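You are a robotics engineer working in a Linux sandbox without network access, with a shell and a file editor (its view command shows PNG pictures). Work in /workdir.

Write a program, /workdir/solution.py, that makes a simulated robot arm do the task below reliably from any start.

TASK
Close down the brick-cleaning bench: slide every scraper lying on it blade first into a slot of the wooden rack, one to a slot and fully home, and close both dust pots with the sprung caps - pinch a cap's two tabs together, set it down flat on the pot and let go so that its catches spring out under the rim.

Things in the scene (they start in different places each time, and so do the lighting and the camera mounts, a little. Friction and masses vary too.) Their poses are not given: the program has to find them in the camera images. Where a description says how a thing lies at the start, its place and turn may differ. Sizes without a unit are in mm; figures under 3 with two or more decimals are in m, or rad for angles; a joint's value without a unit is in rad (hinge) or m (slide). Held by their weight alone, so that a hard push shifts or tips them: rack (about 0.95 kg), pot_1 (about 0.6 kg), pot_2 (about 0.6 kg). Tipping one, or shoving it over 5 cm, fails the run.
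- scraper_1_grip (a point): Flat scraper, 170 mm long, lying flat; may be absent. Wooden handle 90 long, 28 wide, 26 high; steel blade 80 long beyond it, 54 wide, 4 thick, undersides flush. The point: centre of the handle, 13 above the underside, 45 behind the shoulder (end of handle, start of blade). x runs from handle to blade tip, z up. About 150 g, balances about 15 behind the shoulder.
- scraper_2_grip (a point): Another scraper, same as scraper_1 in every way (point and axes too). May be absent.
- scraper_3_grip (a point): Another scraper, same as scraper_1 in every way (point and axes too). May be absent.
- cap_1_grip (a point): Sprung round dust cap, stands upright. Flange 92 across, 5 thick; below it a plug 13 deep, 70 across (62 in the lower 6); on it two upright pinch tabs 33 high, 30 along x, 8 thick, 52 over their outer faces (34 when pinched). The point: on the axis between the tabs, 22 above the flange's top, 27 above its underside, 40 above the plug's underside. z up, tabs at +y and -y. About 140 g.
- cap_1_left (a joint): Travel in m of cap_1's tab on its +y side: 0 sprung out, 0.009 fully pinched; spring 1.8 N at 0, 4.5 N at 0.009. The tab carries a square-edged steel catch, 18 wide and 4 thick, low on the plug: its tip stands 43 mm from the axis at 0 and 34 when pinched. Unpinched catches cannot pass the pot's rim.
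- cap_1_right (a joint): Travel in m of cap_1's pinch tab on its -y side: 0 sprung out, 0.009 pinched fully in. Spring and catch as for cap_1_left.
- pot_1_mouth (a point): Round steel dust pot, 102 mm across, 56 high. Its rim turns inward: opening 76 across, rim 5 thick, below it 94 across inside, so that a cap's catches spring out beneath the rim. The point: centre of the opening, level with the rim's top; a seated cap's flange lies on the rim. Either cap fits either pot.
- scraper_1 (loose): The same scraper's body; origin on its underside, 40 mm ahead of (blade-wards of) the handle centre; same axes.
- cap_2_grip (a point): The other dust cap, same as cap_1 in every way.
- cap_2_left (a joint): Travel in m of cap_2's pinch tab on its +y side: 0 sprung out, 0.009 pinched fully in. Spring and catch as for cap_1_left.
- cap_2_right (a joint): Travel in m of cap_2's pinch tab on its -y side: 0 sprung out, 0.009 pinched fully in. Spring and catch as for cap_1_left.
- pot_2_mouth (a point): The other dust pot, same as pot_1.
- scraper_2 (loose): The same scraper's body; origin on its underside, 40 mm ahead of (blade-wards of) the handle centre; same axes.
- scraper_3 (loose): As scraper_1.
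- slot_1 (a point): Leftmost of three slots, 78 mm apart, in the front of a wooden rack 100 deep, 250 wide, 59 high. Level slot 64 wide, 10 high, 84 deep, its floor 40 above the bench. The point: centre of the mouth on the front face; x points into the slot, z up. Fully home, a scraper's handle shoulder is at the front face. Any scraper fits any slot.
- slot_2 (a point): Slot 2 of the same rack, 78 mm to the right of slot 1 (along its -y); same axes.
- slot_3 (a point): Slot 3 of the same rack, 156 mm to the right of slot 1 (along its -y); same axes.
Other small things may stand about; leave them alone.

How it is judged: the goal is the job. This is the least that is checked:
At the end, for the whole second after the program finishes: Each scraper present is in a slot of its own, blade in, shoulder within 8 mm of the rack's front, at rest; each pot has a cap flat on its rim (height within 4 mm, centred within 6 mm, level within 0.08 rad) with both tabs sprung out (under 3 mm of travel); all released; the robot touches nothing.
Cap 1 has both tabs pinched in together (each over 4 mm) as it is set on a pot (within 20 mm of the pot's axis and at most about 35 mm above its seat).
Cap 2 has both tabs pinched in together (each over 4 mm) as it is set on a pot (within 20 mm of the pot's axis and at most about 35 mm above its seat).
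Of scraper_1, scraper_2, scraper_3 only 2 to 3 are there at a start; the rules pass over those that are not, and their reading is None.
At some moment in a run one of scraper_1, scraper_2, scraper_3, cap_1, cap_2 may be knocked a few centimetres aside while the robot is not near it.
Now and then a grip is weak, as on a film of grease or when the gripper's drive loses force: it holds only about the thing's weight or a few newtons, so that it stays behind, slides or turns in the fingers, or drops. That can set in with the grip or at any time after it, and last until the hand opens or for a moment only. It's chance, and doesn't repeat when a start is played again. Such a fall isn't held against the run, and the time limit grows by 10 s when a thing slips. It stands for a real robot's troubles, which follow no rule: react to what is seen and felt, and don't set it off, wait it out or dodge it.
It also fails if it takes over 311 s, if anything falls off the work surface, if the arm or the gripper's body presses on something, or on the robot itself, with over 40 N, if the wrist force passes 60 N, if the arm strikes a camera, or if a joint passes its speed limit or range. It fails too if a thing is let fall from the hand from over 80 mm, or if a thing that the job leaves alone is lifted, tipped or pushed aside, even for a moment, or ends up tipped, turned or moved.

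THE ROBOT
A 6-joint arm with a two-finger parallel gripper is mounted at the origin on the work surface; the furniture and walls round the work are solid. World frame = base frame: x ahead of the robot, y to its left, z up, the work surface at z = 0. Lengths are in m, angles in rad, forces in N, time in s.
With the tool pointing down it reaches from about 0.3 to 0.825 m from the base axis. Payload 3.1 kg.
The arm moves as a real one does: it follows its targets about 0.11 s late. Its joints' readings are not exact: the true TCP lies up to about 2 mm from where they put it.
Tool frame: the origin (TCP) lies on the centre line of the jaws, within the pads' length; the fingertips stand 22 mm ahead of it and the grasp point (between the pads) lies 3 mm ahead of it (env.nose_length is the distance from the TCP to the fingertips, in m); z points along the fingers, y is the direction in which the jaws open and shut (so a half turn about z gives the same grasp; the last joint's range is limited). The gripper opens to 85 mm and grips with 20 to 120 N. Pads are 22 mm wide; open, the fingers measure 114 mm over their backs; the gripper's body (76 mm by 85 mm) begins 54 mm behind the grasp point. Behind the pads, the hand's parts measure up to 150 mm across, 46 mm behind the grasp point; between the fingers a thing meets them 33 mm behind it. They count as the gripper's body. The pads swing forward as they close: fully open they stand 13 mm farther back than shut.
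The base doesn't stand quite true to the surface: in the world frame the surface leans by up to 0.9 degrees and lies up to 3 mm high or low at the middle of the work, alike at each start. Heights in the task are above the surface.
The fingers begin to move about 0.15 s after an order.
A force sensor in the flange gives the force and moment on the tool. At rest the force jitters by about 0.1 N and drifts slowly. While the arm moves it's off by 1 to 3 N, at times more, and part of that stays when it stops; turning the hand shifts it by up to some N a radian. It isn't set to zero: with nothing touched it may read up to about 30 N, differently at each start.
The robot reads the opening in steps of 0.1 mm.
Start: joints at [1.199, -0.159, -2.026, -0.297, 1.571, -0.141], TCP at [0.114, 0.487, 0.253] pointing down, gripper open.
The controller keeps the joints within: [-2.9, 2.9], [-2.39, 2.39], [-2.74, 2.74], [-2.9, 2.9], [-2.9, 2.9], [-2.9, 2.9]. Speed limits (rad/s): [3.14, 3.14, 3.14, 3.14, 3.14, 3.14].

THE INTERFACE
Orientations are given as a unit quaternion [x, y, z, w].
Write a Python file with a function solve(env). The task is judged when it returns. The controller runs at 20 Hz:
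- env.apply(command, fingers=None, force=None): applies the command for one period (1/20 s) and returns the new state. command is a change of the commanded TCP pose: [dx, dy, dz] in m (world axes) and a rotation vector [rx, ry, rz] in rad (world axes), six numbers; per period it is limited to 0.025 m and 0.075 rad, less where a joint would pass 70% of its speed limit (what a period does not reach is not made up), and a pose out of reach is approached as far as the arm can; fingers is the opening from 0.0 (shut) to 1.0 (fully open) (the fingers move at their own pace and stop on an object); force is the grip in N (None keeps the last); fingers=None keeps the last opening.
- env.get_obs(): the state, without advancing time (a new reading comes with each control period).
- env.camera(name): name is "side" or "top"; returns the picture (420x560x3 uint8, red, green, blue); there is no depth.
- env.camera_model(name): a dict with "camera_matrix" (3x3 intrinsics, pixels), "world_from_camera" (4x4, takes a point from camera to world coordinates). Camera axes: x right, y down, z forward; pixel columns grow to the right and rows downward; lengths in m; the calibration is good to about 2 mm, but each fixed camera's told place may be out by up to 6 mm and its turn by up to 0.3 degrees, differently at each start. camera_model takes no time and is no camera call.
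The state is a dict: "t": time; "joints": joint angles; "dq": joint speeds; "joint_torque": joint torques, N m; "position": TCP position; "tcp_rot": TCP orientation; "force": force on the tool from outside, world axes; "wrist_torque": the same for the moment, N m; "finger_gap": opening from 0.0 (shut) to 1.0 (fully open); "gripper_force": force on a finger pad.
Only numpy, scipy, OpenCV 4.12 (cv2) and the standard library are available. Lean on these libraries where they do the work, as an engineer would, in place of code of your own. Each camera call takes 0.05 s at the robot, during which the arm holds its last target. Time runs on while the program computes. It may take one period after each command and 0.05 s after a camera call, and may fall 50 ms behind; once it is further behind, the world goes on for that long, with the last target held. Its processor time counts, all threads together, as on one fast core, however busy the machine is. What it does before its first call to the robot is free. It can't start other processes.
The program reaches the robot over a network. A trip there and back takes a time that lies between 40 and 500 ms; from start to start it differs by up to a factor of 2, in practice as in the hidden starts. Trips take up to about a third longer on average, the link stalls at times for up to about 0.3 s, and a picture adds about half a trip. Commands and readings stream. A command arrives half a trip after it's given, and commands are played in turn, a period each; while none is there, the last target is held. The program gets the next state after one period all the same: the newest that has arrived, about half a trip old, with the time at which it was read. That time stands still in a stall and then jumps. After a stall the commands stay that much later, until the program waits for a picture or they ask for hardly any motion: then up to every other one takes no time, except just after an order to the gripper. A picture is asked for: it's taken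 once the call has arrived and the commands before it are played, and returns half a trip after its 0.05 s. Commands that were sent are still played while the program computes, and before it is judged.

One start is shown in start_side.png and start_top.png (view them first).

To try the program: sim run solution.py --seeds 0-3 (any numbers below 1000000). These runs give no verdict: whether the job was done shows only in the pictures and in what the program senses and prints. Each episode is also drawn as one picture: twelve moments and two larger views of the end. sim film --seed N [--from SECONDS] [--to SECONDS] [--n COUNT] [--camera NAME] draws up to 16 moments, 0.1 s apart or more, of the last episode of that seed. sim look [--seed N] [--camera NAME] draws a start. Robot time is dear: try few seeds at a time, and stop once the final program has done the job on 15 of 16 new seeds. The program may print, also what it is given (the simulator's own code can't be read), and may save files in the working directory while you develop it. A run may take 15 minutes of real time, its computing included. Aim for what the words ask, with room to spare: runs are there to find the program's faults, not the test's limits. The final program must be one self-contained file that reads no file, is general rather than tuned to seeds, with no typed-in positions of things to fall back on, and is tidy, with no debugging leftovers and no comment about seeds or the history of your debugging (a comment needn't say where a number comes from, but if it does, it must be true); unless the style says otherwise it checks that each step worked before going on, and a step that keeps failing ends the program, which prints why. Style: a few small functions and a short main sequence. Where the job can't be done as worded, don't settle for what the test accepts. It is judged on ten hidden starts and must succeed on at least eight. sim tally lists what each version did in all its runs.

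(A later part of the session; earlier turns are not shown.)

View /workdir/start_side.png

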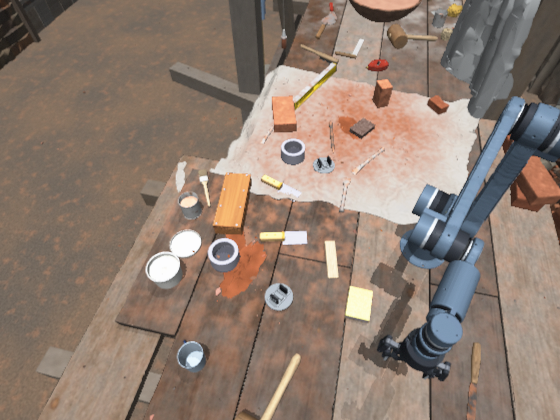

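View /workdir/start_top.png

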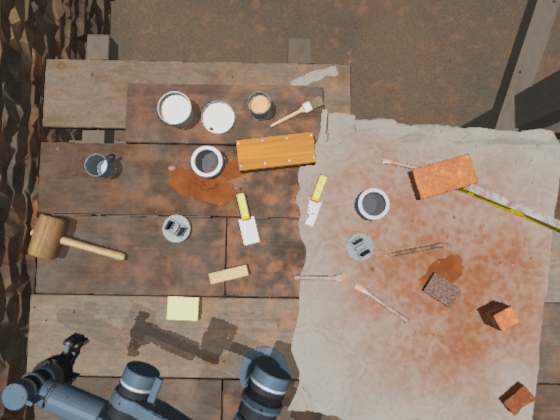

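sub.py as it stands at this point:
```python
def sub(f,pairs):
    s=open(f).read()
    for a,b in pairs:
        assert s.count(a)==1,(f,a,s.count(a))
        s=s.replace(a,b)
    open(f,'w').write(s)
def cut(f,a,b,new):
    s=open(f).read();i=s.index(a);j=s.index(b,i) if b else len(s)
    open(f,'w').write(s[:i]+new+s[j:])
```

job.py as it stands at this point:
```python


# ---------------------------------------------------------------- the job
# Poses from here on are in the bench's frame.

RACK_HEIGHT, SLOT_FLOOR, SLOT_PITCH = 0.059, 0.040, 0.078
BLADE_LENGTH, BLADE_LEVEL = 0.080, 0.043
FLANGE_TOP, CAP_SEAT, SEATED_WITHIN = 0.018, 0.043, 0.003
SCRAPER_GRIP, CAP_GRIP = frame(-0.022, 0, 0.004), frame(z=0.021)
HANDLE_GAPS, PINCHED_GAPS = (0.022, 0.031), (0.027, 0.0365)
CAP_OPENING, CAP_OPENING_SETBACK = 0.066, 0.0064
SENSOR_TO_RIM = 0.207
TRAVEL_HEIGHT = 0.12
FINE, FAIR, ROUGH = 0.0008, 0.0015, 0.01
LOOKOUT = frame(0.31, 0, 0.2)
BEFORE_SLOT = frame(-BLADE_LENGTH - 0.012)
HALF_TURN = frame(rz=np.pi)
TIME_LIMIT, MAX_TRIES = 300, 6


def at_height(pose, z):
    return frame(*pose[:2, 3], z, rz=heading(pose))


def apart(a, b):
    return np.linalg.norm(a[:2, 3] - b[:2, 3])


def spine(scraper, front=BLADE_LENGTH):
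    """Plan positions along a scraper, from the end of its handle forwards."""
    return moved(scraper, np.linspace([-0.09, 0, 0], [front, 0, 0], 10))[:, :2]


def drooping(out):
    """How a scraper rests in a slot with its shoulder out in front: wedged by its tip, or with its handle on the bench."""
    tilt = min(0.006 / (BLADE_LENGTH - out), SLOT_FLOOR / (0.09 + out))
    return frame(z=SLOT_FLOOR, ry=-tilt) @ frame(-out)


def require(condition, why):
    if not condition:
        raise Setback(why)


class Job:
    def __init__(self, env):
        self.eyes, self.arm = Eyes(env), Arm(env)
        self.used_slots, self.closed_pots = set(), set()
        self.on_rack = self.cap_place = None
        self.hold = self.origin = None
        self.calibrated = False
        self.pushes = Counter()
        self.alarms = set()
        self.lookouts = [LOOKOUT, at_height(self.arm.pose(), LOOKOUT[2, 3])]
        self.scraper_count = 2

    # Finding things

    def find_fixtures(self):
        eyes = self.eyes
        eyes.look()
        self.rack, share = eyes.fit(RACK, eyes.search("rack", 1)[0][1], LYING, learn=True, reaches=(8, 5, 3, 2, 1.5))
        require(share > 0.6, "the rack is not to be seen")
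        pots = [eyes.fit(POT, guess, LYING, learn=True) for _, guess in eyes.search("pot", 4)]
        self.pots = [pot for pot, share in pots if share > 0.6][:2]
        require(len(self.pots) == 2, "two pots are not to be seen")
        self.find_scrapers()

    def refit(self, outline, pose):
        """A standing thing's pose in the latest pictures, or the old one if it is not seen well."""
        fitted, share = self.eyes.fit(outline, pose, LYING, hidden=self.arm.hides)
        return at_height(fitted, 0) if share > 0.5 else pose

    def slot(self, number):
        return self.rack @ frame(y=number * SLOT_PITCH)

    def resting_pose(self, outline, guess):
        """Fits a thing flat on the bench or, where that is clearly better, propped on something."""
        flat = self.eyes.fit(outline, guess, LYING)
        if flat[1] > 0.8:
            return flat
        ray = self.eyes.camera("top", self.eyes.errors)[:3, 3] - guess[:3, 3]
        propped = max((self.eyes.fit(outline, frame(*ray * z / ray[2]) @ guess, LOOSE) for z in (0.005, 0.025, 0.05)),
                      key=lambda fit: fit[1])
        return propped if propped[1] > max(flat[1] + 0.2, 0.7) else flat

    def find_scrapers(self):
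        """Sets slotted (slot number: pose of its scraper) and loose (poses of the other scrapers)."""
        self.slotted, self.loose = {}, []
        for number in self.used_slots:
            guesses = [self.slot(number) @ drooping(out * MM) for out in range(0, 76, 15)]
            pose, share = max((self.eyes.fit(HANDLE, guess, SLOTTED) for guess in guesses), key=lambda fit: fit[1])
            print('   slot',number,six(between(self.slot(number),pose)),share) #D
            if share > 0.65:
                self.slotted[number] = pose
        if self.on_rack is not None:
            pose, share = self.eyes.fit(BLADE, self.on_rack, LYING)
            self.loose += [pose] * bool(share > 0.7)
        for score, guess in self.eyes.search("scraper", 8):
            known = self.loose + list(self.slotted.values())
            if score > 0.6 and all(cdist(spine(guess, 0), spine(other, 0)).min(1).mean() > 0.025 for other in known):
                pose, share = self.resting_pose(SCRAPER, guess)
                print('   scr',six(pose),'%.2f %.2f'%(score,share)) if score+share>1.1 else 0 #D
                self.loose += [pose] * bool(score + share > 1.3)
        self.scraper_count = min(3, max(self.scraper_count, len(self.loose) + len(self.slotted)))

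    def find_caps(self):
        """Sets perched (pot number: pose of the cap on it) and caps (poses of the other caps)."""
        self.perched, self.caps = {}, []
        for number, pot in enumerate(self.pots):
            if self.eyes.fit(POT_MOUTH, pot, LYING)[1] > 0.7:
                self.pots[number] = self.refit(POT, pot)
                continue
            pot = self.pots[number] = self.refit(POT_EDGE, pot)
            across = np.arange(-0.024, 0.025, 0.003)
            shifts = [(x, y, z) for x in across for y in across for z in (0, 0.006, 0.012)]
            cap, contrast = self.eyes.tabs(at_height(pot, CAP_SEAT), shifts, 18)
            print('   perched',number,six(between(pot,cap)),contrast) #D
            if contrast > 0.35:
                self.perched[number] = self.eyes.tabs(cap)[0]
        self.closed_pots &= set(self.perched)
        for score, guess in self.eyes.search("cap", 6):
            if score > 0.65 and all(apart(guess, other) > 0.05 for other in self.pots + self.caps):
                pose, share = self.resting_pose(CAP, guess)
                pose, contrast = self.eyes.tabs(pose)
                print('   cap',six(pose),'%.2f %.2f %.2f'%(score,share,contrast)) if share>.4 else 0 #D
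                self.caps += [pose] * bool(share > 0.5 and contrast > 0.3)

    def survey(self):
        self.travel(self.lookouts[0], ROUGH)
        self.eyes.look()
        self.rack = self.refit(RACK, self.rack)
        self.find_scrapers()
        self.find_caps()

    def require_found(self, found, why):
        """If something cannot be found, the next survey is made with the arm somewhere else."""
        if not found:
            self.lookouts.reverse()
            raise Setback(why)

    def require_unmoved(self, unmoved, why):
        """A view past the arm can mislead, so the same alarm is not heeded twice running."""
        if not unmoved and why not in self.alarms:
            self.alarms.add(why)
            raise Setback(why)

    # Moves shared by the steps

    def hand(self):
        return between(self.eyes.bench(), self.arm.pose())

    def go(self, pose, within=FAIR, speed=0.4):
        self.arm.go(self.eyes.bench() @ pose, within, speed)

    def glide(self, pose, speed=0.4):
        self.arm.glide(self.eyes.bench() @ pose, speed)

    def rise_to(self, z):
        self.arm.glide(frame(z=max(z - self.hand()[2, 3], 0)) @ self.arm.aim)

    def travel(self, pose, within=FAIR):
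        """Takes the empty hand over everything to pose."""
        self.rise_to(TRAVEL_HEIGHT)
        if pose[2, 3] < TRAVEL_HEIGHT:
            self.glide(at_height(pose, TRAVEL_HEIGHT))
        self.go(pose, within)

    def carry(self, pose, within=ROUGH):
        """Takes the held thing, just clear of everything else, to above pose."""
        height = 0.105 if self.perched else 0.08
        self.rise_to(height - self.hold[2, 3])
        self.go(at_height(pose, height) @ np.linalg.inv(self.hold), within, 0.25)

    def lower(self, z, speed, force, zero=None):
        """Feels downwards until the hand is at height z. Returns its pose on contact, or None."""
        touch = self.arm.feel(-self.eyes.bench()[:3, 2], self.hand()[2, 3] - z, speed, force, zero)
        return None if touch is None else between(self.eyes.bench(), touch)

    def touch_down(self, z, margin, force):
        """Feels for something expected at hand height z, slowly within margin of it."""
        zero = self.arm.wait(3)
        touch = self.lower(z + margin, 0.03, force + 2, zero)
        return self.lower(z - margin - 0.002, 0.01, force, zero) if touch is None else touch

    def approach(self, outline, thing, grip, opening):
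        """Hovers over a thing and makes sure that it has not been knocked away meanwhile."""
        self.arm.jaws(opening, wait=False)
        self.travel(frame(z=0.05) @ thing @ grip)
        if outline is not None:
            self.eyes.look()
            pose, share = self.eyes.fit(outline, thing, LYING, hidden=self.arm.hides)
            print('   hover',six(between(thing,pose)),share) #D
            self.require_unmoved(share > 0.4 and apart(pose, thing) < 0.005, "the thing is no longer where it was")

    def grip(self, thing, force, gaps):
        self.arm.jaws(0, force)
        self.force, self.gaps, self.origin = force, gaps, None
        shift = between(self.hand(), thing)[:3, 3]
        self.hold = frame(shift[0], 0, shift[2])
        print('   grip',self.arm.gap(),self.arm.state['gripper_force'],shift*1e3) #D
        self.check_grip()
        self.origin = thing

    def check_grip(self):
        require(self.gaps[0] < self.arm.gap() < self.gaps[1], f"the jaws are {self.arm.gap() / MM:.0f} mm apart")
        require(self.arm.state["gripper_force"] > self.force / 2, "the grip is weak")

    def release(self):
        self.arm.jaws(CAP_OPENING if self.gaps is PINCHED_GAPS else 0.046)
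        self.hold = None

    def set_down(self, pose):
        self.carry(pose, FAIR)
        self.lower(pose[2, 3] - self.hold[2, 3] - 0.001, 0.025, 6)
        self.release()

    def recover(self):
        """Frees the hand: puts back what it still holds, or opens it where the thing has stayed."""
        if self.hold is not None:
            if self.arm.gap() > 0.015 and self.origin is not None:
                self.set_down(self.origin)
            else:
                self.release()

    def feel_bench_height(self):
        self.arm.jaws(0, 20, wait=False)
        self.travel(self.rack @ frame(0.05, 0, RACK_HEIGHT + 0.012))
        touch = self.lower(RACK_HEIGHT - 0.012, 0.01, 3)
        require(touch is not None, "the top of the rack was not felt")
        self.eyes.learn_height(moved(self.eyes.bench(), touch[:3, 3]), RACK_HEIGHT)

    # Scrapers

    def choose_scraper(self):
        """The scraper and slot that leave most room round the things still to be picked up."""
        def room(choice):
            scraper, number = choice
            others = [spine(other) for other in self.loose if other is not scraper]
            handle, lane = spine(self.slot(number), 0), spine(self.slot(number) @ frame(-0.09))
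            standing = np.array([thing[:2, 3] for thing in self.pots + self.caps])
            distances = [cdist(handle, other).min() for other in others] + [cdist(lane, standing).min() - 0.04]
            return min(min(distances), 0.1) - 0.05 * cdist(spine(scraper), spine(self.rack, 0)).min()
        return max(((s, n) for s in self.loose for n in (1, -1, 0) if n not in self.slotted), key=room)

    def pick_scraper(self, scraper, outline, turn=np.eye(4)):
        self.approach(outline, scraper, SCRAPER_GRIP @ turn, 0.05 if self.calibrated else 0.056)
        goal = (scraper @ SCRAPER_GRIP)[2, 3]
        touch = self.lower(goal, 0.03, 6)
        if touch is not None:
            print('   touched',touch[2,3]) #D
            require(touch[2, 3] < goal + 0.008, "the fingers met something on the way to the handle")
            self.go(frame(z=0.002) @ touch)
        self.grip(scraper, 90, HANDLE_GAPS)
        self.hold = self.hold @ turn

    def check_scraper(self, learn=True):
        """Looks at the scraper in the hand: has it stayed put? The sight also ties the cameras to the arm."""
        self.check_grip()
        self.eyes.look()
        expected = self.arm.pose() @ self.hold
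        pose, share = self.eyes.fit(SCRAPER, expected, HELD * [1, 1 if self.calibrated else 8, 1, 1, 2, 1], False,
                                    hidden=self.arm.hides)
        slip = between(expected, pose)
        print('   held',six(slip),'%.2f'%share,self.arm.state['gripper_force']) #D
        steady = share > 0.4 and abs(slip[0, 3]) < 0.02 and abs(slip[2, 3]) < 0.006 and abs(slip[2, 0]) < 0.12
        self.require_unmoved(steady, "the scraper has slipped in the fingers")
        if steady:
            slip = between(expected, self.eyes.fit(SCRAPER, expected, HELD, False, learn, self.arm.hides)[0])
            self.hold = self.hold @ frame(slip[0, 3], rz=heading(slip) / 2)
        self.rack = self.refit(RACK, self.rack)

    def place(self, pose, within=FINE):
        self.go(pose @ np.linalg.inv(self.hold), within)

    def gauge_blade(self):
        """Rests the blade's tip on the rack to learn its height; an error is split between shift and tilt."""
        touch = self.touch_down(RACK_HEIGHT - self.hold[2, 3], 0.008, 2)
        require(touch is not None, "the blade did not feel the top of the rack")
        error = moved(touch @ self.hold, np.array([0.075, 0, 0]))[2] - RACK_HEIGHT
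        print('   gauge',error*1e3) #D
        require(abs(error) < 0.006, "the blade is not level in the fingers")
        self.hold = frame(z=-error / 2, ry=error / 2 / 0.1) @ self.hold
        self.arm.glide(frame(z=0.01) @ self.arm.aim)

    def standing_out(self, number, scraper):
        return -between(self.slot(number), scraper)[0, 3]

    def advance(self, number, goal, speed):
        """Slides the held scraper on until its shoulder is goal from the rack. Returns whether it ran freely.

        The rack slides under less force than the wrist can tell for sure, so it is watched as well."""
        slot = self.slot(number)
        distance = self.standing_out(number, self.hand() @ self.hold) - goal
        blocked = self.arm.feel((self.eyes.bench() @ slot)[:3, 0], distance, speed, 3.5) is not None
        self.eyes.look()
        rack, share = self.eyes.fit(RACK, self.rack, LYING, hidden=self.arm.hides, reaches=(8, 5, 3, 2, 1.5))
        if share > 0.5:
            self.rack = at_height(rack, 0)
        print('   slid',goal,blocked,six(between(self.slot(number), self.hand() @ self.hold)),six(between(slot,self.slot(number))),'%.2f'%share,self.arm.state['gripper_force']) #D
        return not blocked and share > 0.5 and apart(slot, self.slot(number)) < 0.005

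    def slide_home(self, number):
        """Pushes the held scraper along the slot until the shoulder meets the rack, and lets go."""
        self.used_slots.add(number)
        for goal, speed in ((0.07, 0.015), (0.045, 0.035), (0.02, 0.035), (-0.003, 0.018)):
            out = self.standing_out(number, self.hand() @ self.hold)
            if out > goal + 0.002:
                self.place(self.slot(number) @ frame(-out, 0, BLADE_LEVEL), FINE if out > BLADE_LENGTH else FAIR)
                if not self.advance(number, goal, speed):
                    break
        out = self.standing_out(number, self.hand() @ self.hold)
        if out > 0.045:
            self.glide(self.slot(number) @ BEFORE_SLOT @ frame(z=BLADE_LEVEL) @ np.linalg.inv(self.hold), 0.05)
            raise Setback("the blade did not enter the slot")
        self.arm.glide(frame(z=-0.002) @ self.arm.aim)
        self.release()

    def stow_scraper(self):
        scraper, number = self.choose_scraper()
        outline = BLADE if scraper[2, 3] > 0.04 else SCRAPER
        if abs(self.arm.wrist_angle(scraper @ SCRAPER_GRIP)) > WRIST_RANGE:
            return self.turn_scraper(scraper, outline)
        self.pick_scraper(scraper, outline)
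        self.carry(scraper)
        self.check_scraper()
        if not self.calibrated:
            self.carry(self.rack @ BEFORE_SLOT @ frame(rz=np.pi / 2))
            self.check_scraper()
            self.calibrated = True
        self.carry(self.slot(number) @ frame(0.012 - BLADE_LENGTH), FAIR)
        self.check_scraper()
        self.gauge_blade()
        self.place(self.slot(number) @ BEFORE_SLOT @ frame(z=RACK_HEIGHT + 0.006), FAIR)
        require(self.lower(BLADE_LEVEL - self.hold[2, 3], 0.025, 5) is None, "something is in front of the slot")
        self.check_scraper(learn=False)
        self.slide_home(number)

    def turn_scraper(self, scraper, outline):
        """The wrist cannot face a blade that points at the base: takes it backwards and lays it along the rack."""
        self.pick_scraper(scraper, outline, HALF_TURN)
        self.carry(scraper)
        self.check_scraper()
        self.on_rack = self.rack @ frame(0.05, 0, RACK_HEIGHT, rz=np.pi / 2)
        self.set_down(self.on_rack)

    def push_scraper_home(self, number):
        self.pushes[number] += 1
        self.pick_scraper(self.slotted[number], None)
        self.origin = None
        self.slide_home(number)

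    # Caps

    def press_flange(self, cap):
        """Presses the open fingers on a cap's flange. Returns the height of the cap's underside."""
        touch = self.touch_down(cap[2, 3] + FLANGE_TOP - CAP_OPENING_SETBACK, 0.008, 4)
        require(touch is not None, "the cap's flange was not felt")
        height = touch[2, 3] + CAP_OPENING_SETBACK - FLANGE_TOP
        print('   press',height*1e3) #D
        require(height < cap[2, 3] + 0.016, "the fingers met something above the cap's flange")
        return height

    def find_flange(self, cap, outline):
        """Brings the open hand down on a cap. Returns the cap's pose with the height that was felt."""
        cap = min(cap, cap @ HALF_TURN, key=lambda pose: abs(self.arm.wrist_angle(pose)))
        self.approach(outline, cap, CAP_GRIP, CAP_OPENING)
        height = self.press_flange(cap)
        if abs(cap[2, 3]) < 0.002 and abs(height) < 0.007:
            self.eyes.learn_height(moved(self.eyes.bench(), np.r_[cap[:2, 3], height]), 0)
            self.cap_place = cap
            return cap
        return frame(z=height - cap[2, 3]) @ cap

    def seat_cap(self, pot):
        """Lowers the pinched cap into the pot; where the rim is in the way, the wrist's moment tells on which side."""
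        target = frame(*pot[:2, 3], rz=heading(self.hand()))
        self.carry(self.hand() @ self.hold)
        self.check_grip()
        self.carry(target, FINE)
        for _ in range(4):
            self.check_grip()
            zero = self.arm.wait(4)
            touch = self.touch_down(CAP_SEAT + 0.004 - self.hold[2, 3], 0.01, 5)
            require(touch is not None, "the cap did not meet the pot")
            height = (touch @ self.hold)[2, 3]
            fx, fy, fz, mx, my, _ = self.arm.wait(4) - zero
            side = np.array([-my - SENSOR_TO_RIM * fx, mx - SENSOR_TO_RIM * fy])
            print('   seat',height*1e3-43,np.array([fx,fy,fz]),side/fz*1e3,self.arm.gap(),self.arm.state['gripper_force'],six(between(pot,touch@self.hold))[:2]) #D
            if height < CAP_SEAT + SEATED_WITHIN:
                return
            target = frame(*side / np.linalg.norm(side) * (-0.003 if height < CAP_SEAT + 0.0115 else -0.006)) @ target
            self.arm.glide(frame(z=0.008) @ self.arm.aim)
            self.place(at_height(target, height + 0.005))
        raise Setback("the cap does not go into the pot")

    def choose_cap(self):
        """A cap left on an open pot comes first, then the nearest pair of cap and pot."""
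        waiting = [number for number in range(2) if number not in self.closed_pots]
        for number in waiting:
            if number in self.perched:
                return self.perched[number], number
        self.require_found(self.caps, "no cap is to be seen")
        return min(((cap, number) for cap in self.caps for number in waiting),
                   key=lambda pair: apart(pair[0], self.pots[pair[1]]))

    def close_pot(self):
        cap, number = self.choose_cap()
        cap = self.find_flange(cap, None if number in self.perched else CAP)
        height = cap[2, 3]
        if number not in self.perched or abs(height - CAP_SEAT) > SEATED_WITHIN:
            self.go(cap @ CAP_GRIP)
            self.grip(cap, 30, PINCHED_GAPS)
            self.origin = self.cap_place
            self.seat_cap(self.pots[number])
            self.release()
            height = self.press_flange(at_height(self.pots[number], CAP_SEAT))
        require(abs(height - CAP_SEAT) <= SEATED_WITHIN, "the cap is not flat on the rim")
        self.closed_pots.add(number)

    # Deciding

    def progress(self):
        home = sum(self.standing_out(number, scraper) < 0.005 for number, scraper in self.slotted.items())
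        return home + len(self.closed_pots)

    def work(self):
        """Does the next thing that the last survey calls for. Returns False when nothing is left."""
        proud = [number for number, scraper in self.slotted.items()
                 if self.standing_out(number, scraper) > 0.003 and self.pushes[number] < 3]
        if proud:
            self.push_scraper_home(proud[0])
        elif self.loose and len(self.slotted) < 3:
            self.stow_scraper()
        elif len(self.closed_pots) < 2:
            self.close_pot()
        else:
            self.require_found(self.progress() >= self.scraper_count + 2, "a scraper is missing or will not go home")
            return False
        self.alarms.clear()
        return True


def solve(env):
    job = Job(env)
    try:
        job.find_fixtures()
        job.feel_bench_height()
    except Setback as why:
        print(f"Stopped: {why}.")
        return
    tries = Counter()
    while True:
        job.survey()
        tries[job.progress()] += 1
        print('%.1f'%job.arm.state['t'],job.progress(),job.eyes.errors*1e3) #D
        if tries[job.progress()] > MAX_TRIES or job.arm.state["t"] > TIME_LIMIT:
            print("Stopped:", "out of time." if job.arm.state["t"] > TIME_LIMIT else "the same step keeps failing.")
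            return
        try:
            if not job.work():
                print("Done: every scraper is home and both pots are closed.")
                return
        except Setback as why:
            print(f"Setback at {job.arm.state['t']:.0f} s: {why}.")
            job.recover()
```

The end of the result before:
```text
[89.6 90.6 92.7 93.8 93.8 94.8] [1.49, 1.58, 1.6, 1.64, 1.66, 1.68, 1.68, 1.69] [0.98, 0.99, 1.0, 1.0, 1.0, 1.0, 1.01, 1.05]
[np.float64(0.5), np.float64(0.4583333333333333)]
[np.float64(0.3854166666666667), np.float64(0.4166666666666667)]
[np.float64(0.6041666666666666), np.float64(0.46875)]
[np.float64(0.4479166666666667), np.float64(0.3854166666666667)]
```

```bash
cd /workdir; python3 - <<'E'
from sub import *
sub('job.py',[
("self.force / 2","0.75 * self.force"),
("TIME_LIMIT, MAX_TRIES = 300, 6","MAX_TRIES = 8"),
("[1] > 0.7:\n                self.pots[number] = self.refit(POT, pot)\n","[1] > 0.78:\n                self.pots[number] = self.refit(POT, pot)\n                self.closed_pots.discard(number)\n"),
("        self.closed_pots &= set(self.perched)\n",""),
("contrast > 0.35:","contrast > 0.3:"),
("height = 0.105 if self.perched else 0.08","height = 0.105 if self.perched or self.closed_pots else 0.08"),
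('''            return min(min(distances), 0.1) - 0.05 * cdist(spine(scraper), spine(self.rack, 0)).min()
''','''            return min(*distances, 0.1) + 10 * scraper[2, 3] - 0.05 * apart(scraper, self.rack)
'''),
('"""The scraper and slot that leave most room round the things still to be picked up."""','"""The scraper and slot that leave most room round the other things; one that lies high comes first."""'),
('''        if steady:
            slip = between(expected, self.eyes.fit(SCRAPER, expected, HELD, False, learn, self.arm.hides)[0])
            self.hold = self.hold @ frame(slip[0, 3], rz=heading(slip) / 2)
''','''        if steady and learn:
            pose, _ = self.eyes.fit(SCRAPER, expected, HELD, on_bench=False, learn=True, hidden=self.arm.hides)
            slip = between(expected, pose)
            self.hold = self.hold @ frame(slip[0, 3], rz=heading(slip) / 2)
'''),
('''        pose, share = self.eyes.fit(SCRAPER, expected, HELD * [1, 1 if self.calibrated else 8, 1, 1, 2, 1], False,
                                    hidden=self.arm.hides)
''','''        spread = HELD * [1, 1 if self.calibrated else 8, 1, 1, 2, 1]
        pose, share = self.eyes.fit(SCRAPER, expected, spread, on_bench=False, hidden=self.arm.hides)
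'''),
("            self.cap_place = cap\n",""),
('''        height = cap[2, 3]
        if number not in self.perched or''','''        height = cap[2, 3]
        if number not in self.perched:
            self.cap_place = cap
        if number not in self.perched or'''),
("self.used_slots, self.closed_pots = set(), set()","self.used_slots, self.closed_pots = set(), {}"),
("self.closed_pots.discard(number)","self.closed_pots.pop(number, None)"),
("self.closed_pots.add(number)","self.closed_pots[number] = height - CAP_SEAT"),
])
cut('job.py','def solve',None,'''def solve(env):
    job, tries = Job(env), Counter()
    try:
        job.find_fixtures()
        job.feel_bench_height()
    except Setback as why:
        return print(f"Stopped: {why}.")
    while True:
        job.survey()
        tries[job.progress()] += 1
        print('%.1f'%job.arm.state['t'],job.progress(),job.eyes.errors*1e3) #D
        if tries[job.progress()] > MAX_TRIES:
            return print(f"Stopped: the same step keeps failing. {job.summary()}")
        try:
            if not job.work():
                return print(f"Done. {job.summary()}")
        except Setback as why:
            print(f"Setback at {job.arm.state['t']:.0f} s: {why}.")
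            job.recover()
''')
sub('job.py',[('''    def work(self):''','''    def summary(self):
        gaps = ", ".join(f"{self.standing_out(*item) / MM:.1f}" for item in self.slotted.items())
        heights = ", ".join(f"{height / MM:.1f}" for height in self.closed_pots.values())
        return f"Shoulders from the rack: [{gaps}] mm, of {self.scraper_count}. Caps above their seats: [{heights}] mm."

    def work(self):'''),
('''        if proud:
''','''        if proud:
            print(f"A scraper stands {self.standing_out(proud[0], self.slotted[proud[0]]) / MM:.0f} mm out.")
''')])
E
cat vis.py arm.py job.py | grep -v '#D$'
```

```text
from collections import Counter

import cv2
import numpy as np
from scipy.linalg import block_diag
from scipy.optimize import least_squares
from scipy.spatial.distance import cdist
from scipy.spatial.transform import Rotation

MM = 0.001
CAMERAS = ("top", "side")


# ---------------------------------------------------------------- geometry

def frame(x=0.0, y=0.0, z=0.0, rx=0.0, ry=0.0, rz=0.0):
    """4x4 pose from a shift and a rotation vector."""
    pose = np.eye(4)
    pose[:3, :3] = cv2.Rodrigues(np.array([rx, ry, rz], float))[0]
    pose[:3, 3] = x, y, z
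    return pose


def moved(pose, points):
    return points @ pose[:3, :3].T + pose[:3, 3]


def heading(pose):
    return np.arctan2(pose[1, 0], pose[0, 0])


def wrap(angle):
    return (angle + np.pi) % (2 * np.pi) - np.pi


def between(a, b):
    """Pose b as seen from pose a."""
    return np.linalg.inv(a) @ b


# ---------------------------------------------------------------- shapes
# An outline is an array of rows (x, y, outward normal x, y, z if the side faces
# away from the camera, z if it faces it, colour channel that is higher inside).

YELLOW, YELLOW_HUE, STEEL, STEEL_HUE, LIGHT = range(5)
MIN_STEP = np.array([10, 8, 14, 6, 10])


def channels(picture):
    r, g, b = cv2.split(picture.astype(np.float32))
    yellow, light = 3 * g - 2 * b - r, (r + g + b) / 3
    return [yellow, 150 * yellow / (light + 20), 2 * b - r, 150 * (b - r) / (light + 20), light]


def line(a, b, far, near, channel, spacing=5):
    """Straight edge from a to b (mm), with the inside on its left."""
    a, b = np.array(a, float), np.array(b, float)
    length = np.linalg.norm(b - a)
    tx, ty = (b - a) / length
    points = np.linspace(a, b, int(length / spacing) + 2)[1:-1]
    return np.array([[*p * MM, ty, -tx, far * MM, near * MM, channel] for p in points])


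def chain(corners, *args):
    return np.vstack([line(a, b, *args) for a, b in zip(corners, corners[1:])])


def circle(radius, far, near, channel, outward=1):
    turn = np.linspace(0, 2 * np.pi, 48, endpoint=False)
    return np.array([[radius * MM * c, radius * MM * s, outward * c, outward * s, far * MM, near * MM, channel]
                     for c, s in zip(np.cos(turn), np.sin(turn))])


# Origins are on the underside: the scraper's at its shoulder, the rack's below the middle slot's mouth.
RACK = chain([(0, -125), (100, -125), (100, 125), (0, 125), (0, -125)], 59, 59, YELLOW, 7)
POT_EDGE, POT_MOUTH = circle(51, 56, 56, STEEL), circle(38, 56, 56, STEEL, -1)
POT = np.vstack([POT_EDGE, POT_MOUTH])
CAP = circle(46, 18, 13, STEEL_HUE)
BLADE = chain([(0, -27), (80, -27), (80, 27), (0, 27)], 4, 3, STEEL, 4)
HANDLE = chain([(0, 13), (-90, 13), (-90, -13), (0, -13)], 24, 4, YELLOW_HUE)
SCRAPER = np.vstack([BLADE, HANDLE])


def box(x, y, x0, x1, half_width):
    return (x >= x0) & (x <= x1) & (abs(y) <= half_width)


# Plan views for the first search: height, turns to try, half size and a list of
# (colour channel, weight, picture as a function of x and y), all in mm.
TEMPLATE = {
    "rack": (59, np.radians(np.arange(-60, 61, 4)), 176, [(YELLOW, 1.0, lambda x, y: box(x, y, 0, 100, 125))]),
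    "pot": (56, [0.0], 60, [(STEEL, 1.0, lambda x, y: abs(np.hypot(x, y) - 44.5) <= 6.5)]),
    "cap": (18, [0.0], 60, [(STEEL_HUE, 1.0, lambda x, y: np.hypot(x, y) <= 46)]),
    "scraper": (20, np.radians(np.arange(0, 360, 8)), 104,
                [(YELLOW, 0.75, lambda x, y: box(x, y, -90, 0, 14) * (1 + 0.8 * (x > -9))),
                 (STEEL_HUE, 0.25, lambda x, y: box(x, y, 0, 80, 27))]),
}
CELL = 4
PLAN_CORNER, PLAN_CELLS = np.array([0.05, -0.75]), (232, 376)
TAB_POINTS = np.array([[x, y, z] for x in (-11, -4, 4, 11) for y in (-22, 22) for z in (30, 38, 46)]) * MM
FLANGE_POINTS = np.array([[x, y, 18] for x, y in [(0, 0), (24, 0), (-24, 0), (36, 14), (36, -14), (-36, 14), (-36, -14),
                                                  (22, 32), (22, -32), (-22, 32), (-22, -32)]]) * MM

# Spread of a pose (x, y, z, turns about x, y, z) round its first guess.
LYING = np.array([0.01, 0.01, 0.0004, 0.002, 0.002, 0.15])
LOOSE = np.array([0.01, 0.01, 0.01, 0.1, 0.1, 0.15])
HELD = np.array([0.008, 0.0006, 0.002, 0.004, 0.03, 0.01])
SLOTTED = np.array([0.02, 0.003, 0.001, 0.01, 0.03, 0.04])


# ---------------------------------------------------------------- seeing

def sample(image, uv):
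    return cv2.remap(image, uv.astype(np.float32), None, cv2.INTER_LINEAR, borderMode=cv2.BORDER_REPLICATE)


def correlate(plan, picture, turn, half):
    """Normalised correlation of a plan view with one turned template, at every cell."""
    axis = np.arange(-half - CELL * 3 / 8, half + CELL / 2, CELL / 4)
    x, y = np.meshgrid(axis, axis)
    c, s = np.cos(turn), np.sin(turn)
    fine = picture(c * x + s * y, c * y - s * x).astype(np.float32)
    template = cv2.resize(fine, None, fx=0.25, fy=0.25, interpolation=cv2.INTER_AREA)
    mask = cv2.dilate((template > 0).astype(np.uint8), cv2.getStructuringElement(cv2.MORPH_ELLIPSE, (5, 5)))
    padded = cv2.copyMakeBorder(plan, *[half // CELL] * 4, cv2.BORDER_REFLECT)
    return np.nan_to_num(cv2.matchTemplate(padded, template, cv2.TM_CCOEFF_NORMED, mask=mask), posinf=0, neginf=0)


class Eyes:
    """Finds things with both cameras, and learns the errors of their poses and the lean of the bench."""

    def __init__(self, env):
        self.env = env
        self.models = {name: env.camera_model(name) for name in CAMERAS}
        self.errors = np.zeros(15)
        spread = ([0.004] * 3 + [0.003] * 3) * 2 + [0.002, 0.01, 0.01]
        self.certainty = np.diag(1 / np.array(spread))

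    def look(self):
        self.images = {name: channels(self.env.camera(name)) for name in CAMERAS}

    def camera(self, name, errors):
        first = 6 * CAMERAS.index(name)
        return self.models[name]["world_from_camera"] @ frame(*errors[first:first + 6])

    def bench(self, errors=None):
        """Pose of the bench's surface; it is the world's but for its lean and height."""
        height, rx, ry = (self.errors if errors is None else errors)[12:]
        return frame(0.5, 0, height, rx, ry) @ frame(-0.5)

    def project(self, name, points, errors=None):
        camera = self.camera(name, self.errors if errors is None else errors)
        rays = (points - camera[:3, 3]) @ camera[:3, :3] @ self.models[name]["camera_matrix"].T
        return rays[:, :2] / rays[:, 2:]

    def learn_height(self, point, height):
        """Takes in that a point felt by touch is at a known height above the bench."""
        row = np.r_[np.zeros(12), 1, point[1], 0.5 - point[0]] / 0.0007
        miss = (moved(np.linalg.inv(self.bench()), point)[2] - height) / 0.0007
        rows = np.vstack([self.certainty, row])
        self.errors = self.errors + np.linalg.lstsq(rows, np.r_[np.zeros(15), miss], rcond=None)[0]
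        self.certainty = np.linalg.qr(rows, mode="r")

    def search(self, kind, count, lift=0.0):
        """The best template matches in the top view, as (score, pose on the bench)."""
        height, turns, half, parts = TEMPLATE[kind]
        x, y = np.meshgrid(*[start + np.arange(n) * CELL * MM for start, n in zip(PLAN_CORNER, PLAN_CELLS)])
        points = np.stack([x, y, np.full_like(x, lift + height * MM)], -1).reshape(-1, 3)
        uv = self.project("top", moved(self.bench(), points)).reshape(*x.shape, 2)
        plans = {channel: sample(self.images["top"][channel], uv) for channel, _, _ in parts}
        scores = np.array([sum(weight * correlate(plans[channel], picture, turn, half)
                               for channel, weight, picture in parts) for turn in turns])
        best = scores.max(0) * (abs(np.hypot(x, y) - 0.55) < 0.28) * (x > 0.15)
        found = []
        for _ in range(count):
            at = np.unravel_index(best.argmax(), best.shape)
            found.append((best[at], frame(x[at], y[at], lift, rz=turns[scores[:, at[0], at[1]].argmax()])))
            best[np.hypot(x - x[at], y - y[at]) < 0.05] = 0
        return found

    def edges(self, name, outline, pose, reach, hidden):
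        """Looks across the outline for colour steps; returns model points, pixels, normals and the number sought."""
        eye = self.camera(name, self.errors)[:3, 3]
        local_eye = moved(np.linalg.inv(pose), eye)
        facing = np.sum((local_eye[:2] - outline[:, :2]) * outline[:, 2:4], 1) > 0
        points = np.c_[outline[:, :2], np.where(facing, outline[:, 5], outline[:, 4])]
        along = np.c_[-outline[:, 3], outline[:, 2], np.zeros(len(outline))]
        uv = self.project(name, moved(pose, points))
        tangent = self.project(name, moved(pose, points + along * MM)) - uv
        normal = np.c_[-tangent[:, 1], tangent[:, 0]] / np.linalg.norm(tangent, axis=1)[:, None]
        steps = np.arange(-reach - 1, reach + 1.1, 0.25)
        across = uv[:, None] + steps[None, :, None] * normal[:, None]
        channel = outline[:, 6].astype(int)
        profile = np.array([sample(image, across) for image in self.images[name]])[channel, np.arange(len(uv))]
        fall = profile[:, :-6] - profile[:, 6:]
        offsets = steps[3:-3]
        peak = (fall * np.exp(-0.5 * (offsets / reach) ** 2)).argmax(1)
        strength = fall[np.arange(len(uv)), peak]
        weight = np.maximum(fall - 0.5 * strength[:, None], 1e-6) * (abs(offsets - offsets[peak, None]) <= 1.25)
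        offset = weight @ offsets / weight.sum(1)
        visible = ~hidden(eye, moved(pose, points)) if hidden else np.ones(len(uv), bool)
        keep = visible & (strength > MIN_STEP[channel])
        return points[keep], (uv + offset[:, None] * normal)[keep], normal[keep], visible.sum()

    def fit(self, outline, guess, spread, on_bench=True, learn=False, hidden=None, reaches=(5, 3, 2, 1.5)):
        """Fits an outline to both pictures. Returns the pose, in the guess's terms, and the share of edges that agree.

        With learn, the camera errors are fitted too, and kept if the fit is good."""
        start, size = self.errors, 21 if learn else 6

        def errors_of(v):
            return start + v[6:] if learn else start

        def world_pose(v):
            return (self.bench(errors_of(v)) if on_bench else np.eye(4)) @ guess @ frame(*v[:6])

        def misses(v):
            pose = world_pose(v)
            return np.concatenate([np.sum((self.project(name, moved(pose, points), errors_of(v)) - uv) * normal, 1)
                                   for name, (points, uv, normal, _) in seen.items()])

        def residuals(v):
            soft = reach / 6
            miss = misses(v)
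            return np.r_[np.sign(miss) * soft * np.sqrt(np.log1p((miss / soft) ** 2)) / 0.6, prior @ v]

        prior = block_diag(np.diag(1 / spread), self.certainty)[:size, :size]
        v = np.zeros(size)
        for reach in reaches:
            self.errors = errors_of(v)
            seen = {name: self.edges(name, outline, world_pose(v), reach, hidden) for name in CAMERAS}
            result = least_squares(residuals, v, x_scale=0.003, max_nfev=8, ftol=1e-3)
            v = result.x
        share = np.sum(abs(misses(v)) < 0.7) / max(sum(s[3] for s in seen.values()), 40)
        self.errors = start
        if learn and share > 0.6:
            self.errors = errors_of(v)
            self.certainty = np.linalg.qr(result.jac, mode="r")[6:, 6:]
        return guess @ frame(*v[:6]), share

    def tabs(self, cap, shifts=((0, 0, 0),), turns=60):
        """Turns and shifts a cap's pose to where its tabs show darkest; also returns their contrast with the flange."""
        angles = np.linspace(0, np.pi, turns, endpoint=False)
        model = np.array([moved(frame(rz=angle), np.vstack([TAB_POINTS, FLANGE_POINTS])) for angle in angles])
        points = moved(self.bench() @ cap, (np.array(shifts)[:, None, None] + model).reshape(-1, 3))
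        contrast = 0
        for name in CAMERAS:
            light = sample(self.images[name][LIGHT], self.project(name, points).reshape(-1, model.shape[1], 2))
            tabs, flange = np.split(light, [len(TAB_POINTS)], axis=1)
            contrast = contrast + (1 - tabs.mean(1) / flange.mean(1)).reshape(len(shifts), turns) / 2
        best = (contrast.max(1) - 6 * np.linalg.norm(shifts, axis=1)).argmax()
        weight = np.exp(20 * contrast[best])
        return cap @ frame(*shifts[best], rz=np.angle(weight @ np.exp(2j * angles)) / 2), contrast.max()


# ---------------------------------------------------------------- moving

PERIOD = 0.05
FULL_GAP = 0.085
WRIST_RANGE = 2.85
DOWN = frame(rx=np.pi)


class Setback(Exception):
    """A step did not work; it may be tried again."""


class Arm:
    """Moves the hand. Its poses are the fingertips' (jaws shut), with z up the fingers and the jaws along y."""

    def __init__(self, env):
        self.env = env
        self.state = env.get_obs()
        self.aim = self.pose()
        x, y, _ = self.state["position"]
        self.sidestep = np.hypot(x, y) * np.sin(np.arctan2(y, x) - self.state["joints"][0])

    def pose(self):
        tcp = frame(*self.state["position"], *Rotation.from_quat(self.state["tcp_rot"]).as_rotvec())
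        return tcp @ frame(z=self.env.nose_length) @ DOWN

    def gap(self):
        return self.state["finger_gap"] * FULL_GAP

    def wrench(self):
        return np.r_[self.state["force"], self.state["wrist_torque"]]

    def base_angle(self, pose):
        return np.arctan2(pose[1, 3], pose[0, 3]) - np.arcsin(self.sidestep / np.hypot(*pose[:2, 3]))

    def wrist_angle(self, pose):
        return wrap(self.base_angle(pose) - heading(pose))

    def hides(self, eye, points):
        """Which points the hand and the forearm cover, seen from eye."""
        def sight_lines(pose, heights):
            start, ends = moved(np.linalg.inv(pose), eye), moved(np.linalg.inv(pose), points)
            part = (heights - ends[:, 2]) / (start[2] - ends[:, 2])
            return [ends[:, i] + part * (start[i] - ends[:, i]) for i in (0, 1)] + [part > 0]

        hand = self.pose()
        heights = np.arange(0, 0.36, 0.005)[:, None]
        x, y, in_front = sight_lines(hand, heights)
        half_x = np.interp(heights, [0.035, 0.04, 0.065, 0.07], [0.014, 0.022, 0.022, 0.042])
        half_y = np.interp(heights, [0.035, 0.065, 0.11, 0.14], [self.gap() / 2 + 0.018, 0.07, 0.07, 0.042])
        by_hand = in_front & (abs(x) < half_x) & (abs(y) < half_y)
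        x, y, _ = sight_lines(frame(*hand[:3, 3], rz=self.base_angle(hand)), np.array([[0.26], [0.29], [0.32]]))
        by_forearm = (x < 0) & (y < 0.045) & (y > np.where(x < -0.16, -0.13, -0.045))
        return by_hand.any(0) | by_forearm.any(0)

    def step(self, pose=None, **fingers):
        """One control period towards pose. Returns whether a new reading came."""
        pose = self.aim if pose is None else pose
        tip_to_tcp = np.array([0, 0, self.env.nose_length])
        turn = Rotation.from_matrix(pose[:3, :3] @ self.aim[:3, :3].T).as_rotvec()
        before = self.state["t"]
        self.state = self.env.apply([*(moved(pose, tip_to_tcp) - moved(self.aim, tip_to_tcp)), *turn], **fingers)
< truncated lines 318-546 >
...f rise_to(self, z):
        self.arm.glide(frame(z=max(z - self.hand()[2, 3], 0)) @ self.arm.aim)

    def travel(self, pose, within=FAIR):
        """Takes the empty hand over everything to pose."""
        self.rise_to(TRAVEL_HEIGHT)
        if pose[2, 3] < TRAVEL_HEIGHT:
            self.glide(at_height(pose, TRAVEL_HEIGHT))
        self.go(pose, within)

    def carry(self, pose, within=ROUGH):
        """Takes the held thing, just clear of everything else, to above pose."""
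        height = 0.105 if self.perched or self.closed_pots else 0.08
        self.rise_to(height - self.hold[2, 3])
        self.go(at_height(pose, height) @ np.linalg.inv(self.hold), within, 0.25)

    def lower(self, z, speed, force, zero=None):
        """Feels downwards until the hand is at height z. Returns its pose on contact, or None."""
        touch = self.arm.feel(-self.eyes.bench()[:3, 2], self.hand()[2, 3] - z, speed, force, zero)
        return None if touch is None else between(self.eyes.bench(), touch)

    def touch_down(self, z, margin, force):
        """Feels for something expected at hand height z, slowly within margin of it."""
        zero = self.arm.wait(3)
        touch = self.lower(z + margin, 0.03, force + 2, zero)
        return self.lower(z - margin - 0.002, 0.01, force, zero) if touch is None else touch

    def approach(self, outline, thing, grip, opening):
        """Hovers over a thing and makes sure that it has not been knocked away meanwhile."""
        self.arm.jaws(opening, wait=False)
        self.travel(frame(z=0.05) @ thing @ grip)
        if outline is not None:
            self.eyes.look()
            pose, share = self.eyes.fit(outline, thing, LYING, hidden=self.arm.hides)
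            self.require_unmoved(share > 0.4 and apart(pose, thing) < 0.005, "the thing is no longer where it was")

    def grip(self, thing, force, gaps):
        self.arm.jaws(0, force)
        self.force, self.gaps, self.origin = force, gaps, None
        shift = between(self.hand(), thing)[:3, 3]
        self.hold = frame(shift[0], 0, shift[2])
        self.check_grip()
        self.origin = thing

    def check_grip(self):
        require(self.gaps[0] < self.arm.gap() < self.gaps[1], f"the jaws are {self.arm.gap() / MM:.0f} mm apart")
        require(self.arm.state["gripper_force"] > 0.75 * self.force, "the grip is weak")

    def release(self):
        self.arm.jaws(CAP_OPENING if self.gaps is PINCHED_GAPS else 0.046)
        self.hold = None

    def set_down(self, pose):
        self.carry(pose, FAIR)
        self.lower(pose[2, 3] - self.hold[2, 3] - 0.001, 0.025, 6)
        self.release()

    def recover(self):
        """Frees the hand: puts back what it still holds, or opens it where the thing has stayed."""
        if self.hold is not None:
            if self.arm.gap() > 0.015 and self.origin is not None:
                self.set_down(self.origin)
            else:
                self.release()

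    def feel_bench_height(self):
        self.arm.jaws(0, 20, wait=False)
        self.travel(self.rack @ frame(0.05, 0, RACK_HEIGHT + 0.012))
        touch = self.lower(RACK_HEIGHT - 0.012, 0.01, 3)
        require(touch is not None, "the top of the rack was not felt")
        self.eyes.learn_height(moved(self.eyes.bench(), touch[:3, 3]), RACK_HEIGHT)

    # Scrapers

    def choose_scraper(self):
        """The scraper and slot that leave most room round the other things; one that lies high comes first."""
        def room(choice):
            scraper, number = choice
            others = [spine(other) for other in self.loose if other is not scraper]
            handle, lane = spine(self.slot(number), 0), spine(self.slot(number) @ frame(-0.09))
            standing = np.array([thing[:2, 3] for thing in self.pots + self.caps])
            distances = [cdist(handle, other).min() for other in others] + [cdist(lane, standing).min() - 0.04]
            return min(*distances, 0.1) + 10 * scraper[2, 3] - 0.05 * apart(scraper, self.rack)
        return max(((s, n) for s in self.loose for n in (1, -1, 0) if n not in self.slotted), key=room)

    def pick_scraper(self, scraper, outline, turn=np.eye(4)):
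        self.approach(outline, scraper, SCRAPER_GRIP @ turn, 0.05 if self.calibrated else 0.056)
        goal = (scraper @ SCRAPER_GRIP)[2, 3]
        touch = self.lower(goal, 0.03, 6)
        if touch is not None:
            require(touch[2, 3] < goal + 0.008, "the fingers met something on the way to the handle")
            self.go(frame(z=0.002) @ touch)
        self.grip(scraper, 90, HANDLE_GAPS)
        self.hold = self.hold @ turn

    def check_scraper(self, learn=True):
        """Looks at the scraper in the hand: has it stayed put? The sight also ties the cameras to the arm."""
        self.check_grip()
        self.eyes.look()
        expected = self.arm.pose() @ self.hold
        spread = HELD * [1, 1 if self.calibrated else 8, 1, 1, 2, 1]
        pose, share = self.eyes.fit(SCRAPER, expected, spread, on_bench=False, hidden=self.arm.hides)
        slip = between(expected, pose)
        steady = share > 0.4 and abs(slip[0, 3]) < 0.02 and abs(slip[2, 3]) < 0.006 and abs(slip[2, 0]) < 0.12
        self.require_unmoved(steady, "the scraper has slipped in the fingers")
        if steady and learn:
            pose, _ = self.eyes.fit(SCRAPER, expected, HELD, on_bench=False, learn=True, hidden=self.arm.hides)
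            slip = between(expected, pose)
            self.hold = self.hold @ frame(slip[0, 3], rz=heading(slip) / 2)
        self.rack = self.refit(RACK, self.rack)

    def place(self, pose, within=FINE):
        self.go(pose @ np.linalg.inv(self.hold), within)

    def gauge_blade(self):
        """Rests the blade's tip on the rack to learn its height; an error is split between shift and tilt."""
        touch = self.touch_down(RACK_HEIGHT - self.hold[2, 3], 0.008, 2)
        require(touch is not None, "the blade did not feel the top of the rack")
        error = moved(touch @ self.hold, np.array([0.075, 0, 0]))[2] - RACK_HEIGHT
        require(abs(error) < 0.006, "the blade is not level in the fingers")
        self.hold = frame(z=-error / 2, ry=error / 2 / 0.1) @ self.hold
        self.arm.glide(frame(z=0.01) @ self.arm.aim)

    def standing_out(self, number, scraper):
        return -between(self.slot(number), scraper)[0, 3]

    def advance(self, number, goal, speed):
        """Slides the held scraper on until its shoulder is goal from the rack. Returns whether it ran freely.

        The rack slides under less force than the wrist can tell for sure, so it is watched as well."""
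        slot = self.slot(number)
        distance = self.standing_out(number, self.hand() @ self.hold) - goal
        blocked = self.arm.feel((self.eyes.bench() @ slot)[:3, 0], distance, speed, 3.5) is not None
        self.eyes.look()
        rack, share = self.eyes.fit(RACK, self.rack, LYING, hidden=self.arm.hides, reaches=(8, 5, 3, 2, 1.5))
        if share > 0.5:
            self.rack = at_height(rack, 0)
        return not blocked and share > 0.5 and apart(slot, self.slot(number)) < 0.005

    def slide_home(self, number):
        """Pushes the held scraper along the slot until the shoulder meets the rack, and lets go."""
        self.used_slots.add(number)
        for goal, speed in ((0.07, 0.015), (0.045, 0.035), (0.02, 0.035), (-0.003, 0.018)):
            out = self.standing_out(number, self.hand() @ self.hold)
            if out > goal + 0.002:
                self.place(self.slot(number) @ frame(-out, 0, BLADE_LEVEL), FINE if out > BLADE_LENGTH else FAIR)
                if not self.advance(number, goal, speed):
                    break
        out = self.standing_out(number, self.hand() @ self.hold)
        if out > 0.045:
            self.glide(self.slot(number) @ BEFORE_SLOT @ frame(z=BLADE_LEVEL) @ np.linalg.inv(self.hold), 0.05)
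            raise Setback("the blade did not enter the slot")
        self.arm.glide(frame(z=-0.002) @ self.arm.aim)
        self.release()

    def stow_scraper(self):
        scraper, number = self.choose_scraper()
        outline = BLADE if scraper[2, 3] > 0.04 else SCRAPER
        if abs(self.arm.wrist_angle(scraper @ SCRAPER_GRIP)) > WRIST_RANGE:
            return self.turn_scraper(scraper, outline)
        self.pick_scraper(scraper, outline)
        self.carry(scraper)
        self.check_scraper()
        if not self.calibrated:
            self.carry(self.rack @ BEFORE_SLOT @ frame(rz=np.pi / 2))
            self.check_scraper()
            self.calibrated = True
        self.carry(self.slot(number) @ frame(0.012 - BLADE_LENGTH), FAIR)
        self.check_scraper()
        self.gauge_blade()
        self.place(self.slot(number) @ BEFORE_SLOT @ frame(z=RACK_HEIGHT + 0.006), FAIR)
        require(self.lower(BLADE_LEVEL - self.hold[2, 3], 0.025, 5) is None, "something is in front of the slot")
        self.check_scraper(learn=False)
        self.slide_home(number)

    def turn_scraper(self, scraper, outline):
        """The wrist cannot face a blade that points at the base: takes it backwards and lays it along the rack."""
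        self.pick_scraper(scraper, outline, HALF_TURN)
        self.carry(scraper)
        self.check_scraper()
        self.on_rack = self.rack @ frame(0.05, 0, RACK_HEIGHT, rz=np.pi / 2)
        self.set_down(self.on_rack)

    def push_scraper_home(self, number):
        self.pushes[number] += 1
        self.pick_scraper(self.slotted[number], None)
        self.origin = None
        self.slide_home(number)

    # Caps

    def press_flange(self, cap):
        """Presses the open fingers on a cap's flange. Returns the height of the cap's underside."""
        touch = self.touch_down(cap[2, 3] + FLANGE_TOP - CAP_OPENING_SETBACK, 0.008, 4)
        require(touch is not None, "the cap's flange was not felt")
        height = touch[2, 3] + CAP_OPENING_SETBACK - FLANGE_TOP
        require(height < cap[2, 3] + 0.016, "the fingers met something above the cap's flange")
        return height

    def find_flange(self, cap, outline):
        """Brings the open hand down on a cap. Returns the cap's pose with the height that was felt."""
        cap = min(cap, cap @ HALF_TURN, key=lambda pose: abs(self.arm.wrist_angle(pose)))
        self.approach(outline, cap, CAP_GRIP, CAP_OPENING)
        height = self.press_flange(cap)
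        if abs(cap[2, 3]) < 0.002 and abs(height) < 0.007:
            self.eyes.learn_height(moved(self.eyes.bench(), np.r_[cap[:2, 3], height]), 0)
            return cap
        return frame(z=height - cap[2, 3]) @ cap

    def seat_cap(self, pot):
        """Lowers the pinched cap into the pot; where the rim is in the way, the wrist's moment tells on which side."""
        target = frame(*pot[:2, 3], rz=heading(self.hand()))
        self.carry(self.hand() @ self.hold)
        self.check_grip()
        self.carry(target, FINE)
        for _ in range(4):
            self.check_grip()
            zero = self.arm.wait(4)
            touch = self.touch_down(CAP_SEAT + 0.004 - self.hold[2, 3], 0.01, 5)
            require(touch is not None, "the cap did not meet the pot")
            height = (touch @ self.hold)[2, 3]
            fx, fy, fz, mx, my, _ = self.arm.wait(4) - zero
            side = np.array([-my - SENSOR_TO_RIM * fx, mx - SENSOR_TO_RIM * fy])
            if height < CAP_SEAT + SEATED_WITHIN:
                return
            target = frame(*side / np.linalg.norm(side) * (-0.003 if height < CAP_SEAT + 0.0115 else -0.006)) @ target
            self.arm.glide(frame(z=0.008) @ self.arm.aim)
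            self.place(at_height(target, height + 0.005))
        raise Setback("the cap does not go into the pot")

    def choose_cap(self):
        """A cap left on an open pot comes first, then the nearest pair of cap and pot."""
        waiting = [number for number in range(2) if number not in self.closed_pots]
        for number in waiting:
            if number in self.perched:
                return self.perched[number], number
        self.require_found(self.caps, "no cap is to be seen")
        return min(((cap, number) for cap in self.caps for number in waiting),
                   key=lambda pair: apart(pair[0], self.pots[pair[1]]))

    def close_pot(self):
        cap, number = self.choose_cap()
        cap = self.find_flange(cap, None if number in self.perched else CAP)
        height = cap[2, 3]
        if number not in self.perched:
            self.cap_place = cap
        if number not in self.perched or abs(height - CAP_SEAT) > SEATED_WITHIN:
            self.go(cap @ CAP_GRIP)
            self.grip(cap, 30, PINCHED_GAPS)
            self.origin = self.cap_place
            self.seat_cap(self.pots[number])
            self.release()
            height = self.press_flange(at_height(self.pots[number], CAP_SEAT))
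        require(abs(height - CAP_SEAT) <= SEATED_WITHIN, "the cap is not flat on the rim")
        self.closed_pots[number] = height - CAP_SEAT

    # Deciding

    def progress(self):
        home = sum(self.standing_out(number, scraper) < 0.005 for number, scraper in self.slotted.items())
        return home + len(self.closed_pots)

    def summary(self):
        gaps = ", ".join(f"{self.standing_out(*item) / MM:.1f}" for item in self.slotted.items())
        heights = ", ".join(f"{height / MM:.1f}" for height in self.closed_pots.values())
        return f"Shoulders from the rack: [{gaps}] mm, of {self.scraper_count}. Caps above their seats: [{heights}] mm."

    def work(self):
        """Does the next thing that the last survey calls for. Returns False when nothing is left."""
        proud = [number for number, scraper in self.slotted.items()
                 if self.standing_out(number, scraper) > 0.003 and self.pushes[number] < 3]
        if proud:
            print(f"A scraper stands {self.standing_out(proud[0], self.slotted[proud[0]]) / MM:.0f} mm out.")
            self.push_scraper_home(proud[0])
        elif self.loose and len(self.slotted) < 3:
            self.stow_scraper()
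        elif len(self.closed_pots) < 2:
            self.close_pot()
        else:
            self.require_found(self.progress() >= self.scraper_count + 2, "a scraper is missing or will not go home")
            return False
        self.alarms.clear()
        return True


def solve(env):
    job, tries = Job(env), Counter()
    try:
        job.find_fixtures()
        job.feel_bench_height()
    except Setback as why:
        return print(f"Stopped: {why}.")
    while True:
        job.survey()
        tries[job.progress()] += 1
        if tries[job.progress()] > MAX_TRIES:
            return print(f"Stopped: the same step keeps failing. {job.summary()}")
        try:
            if not job.work():
                return print(f"Done. {job.summary()}")
        except Setback as why:
            print(f"Setback at {job.arm.state['t']:.0f} s: {why}.")
            job.recover()
```

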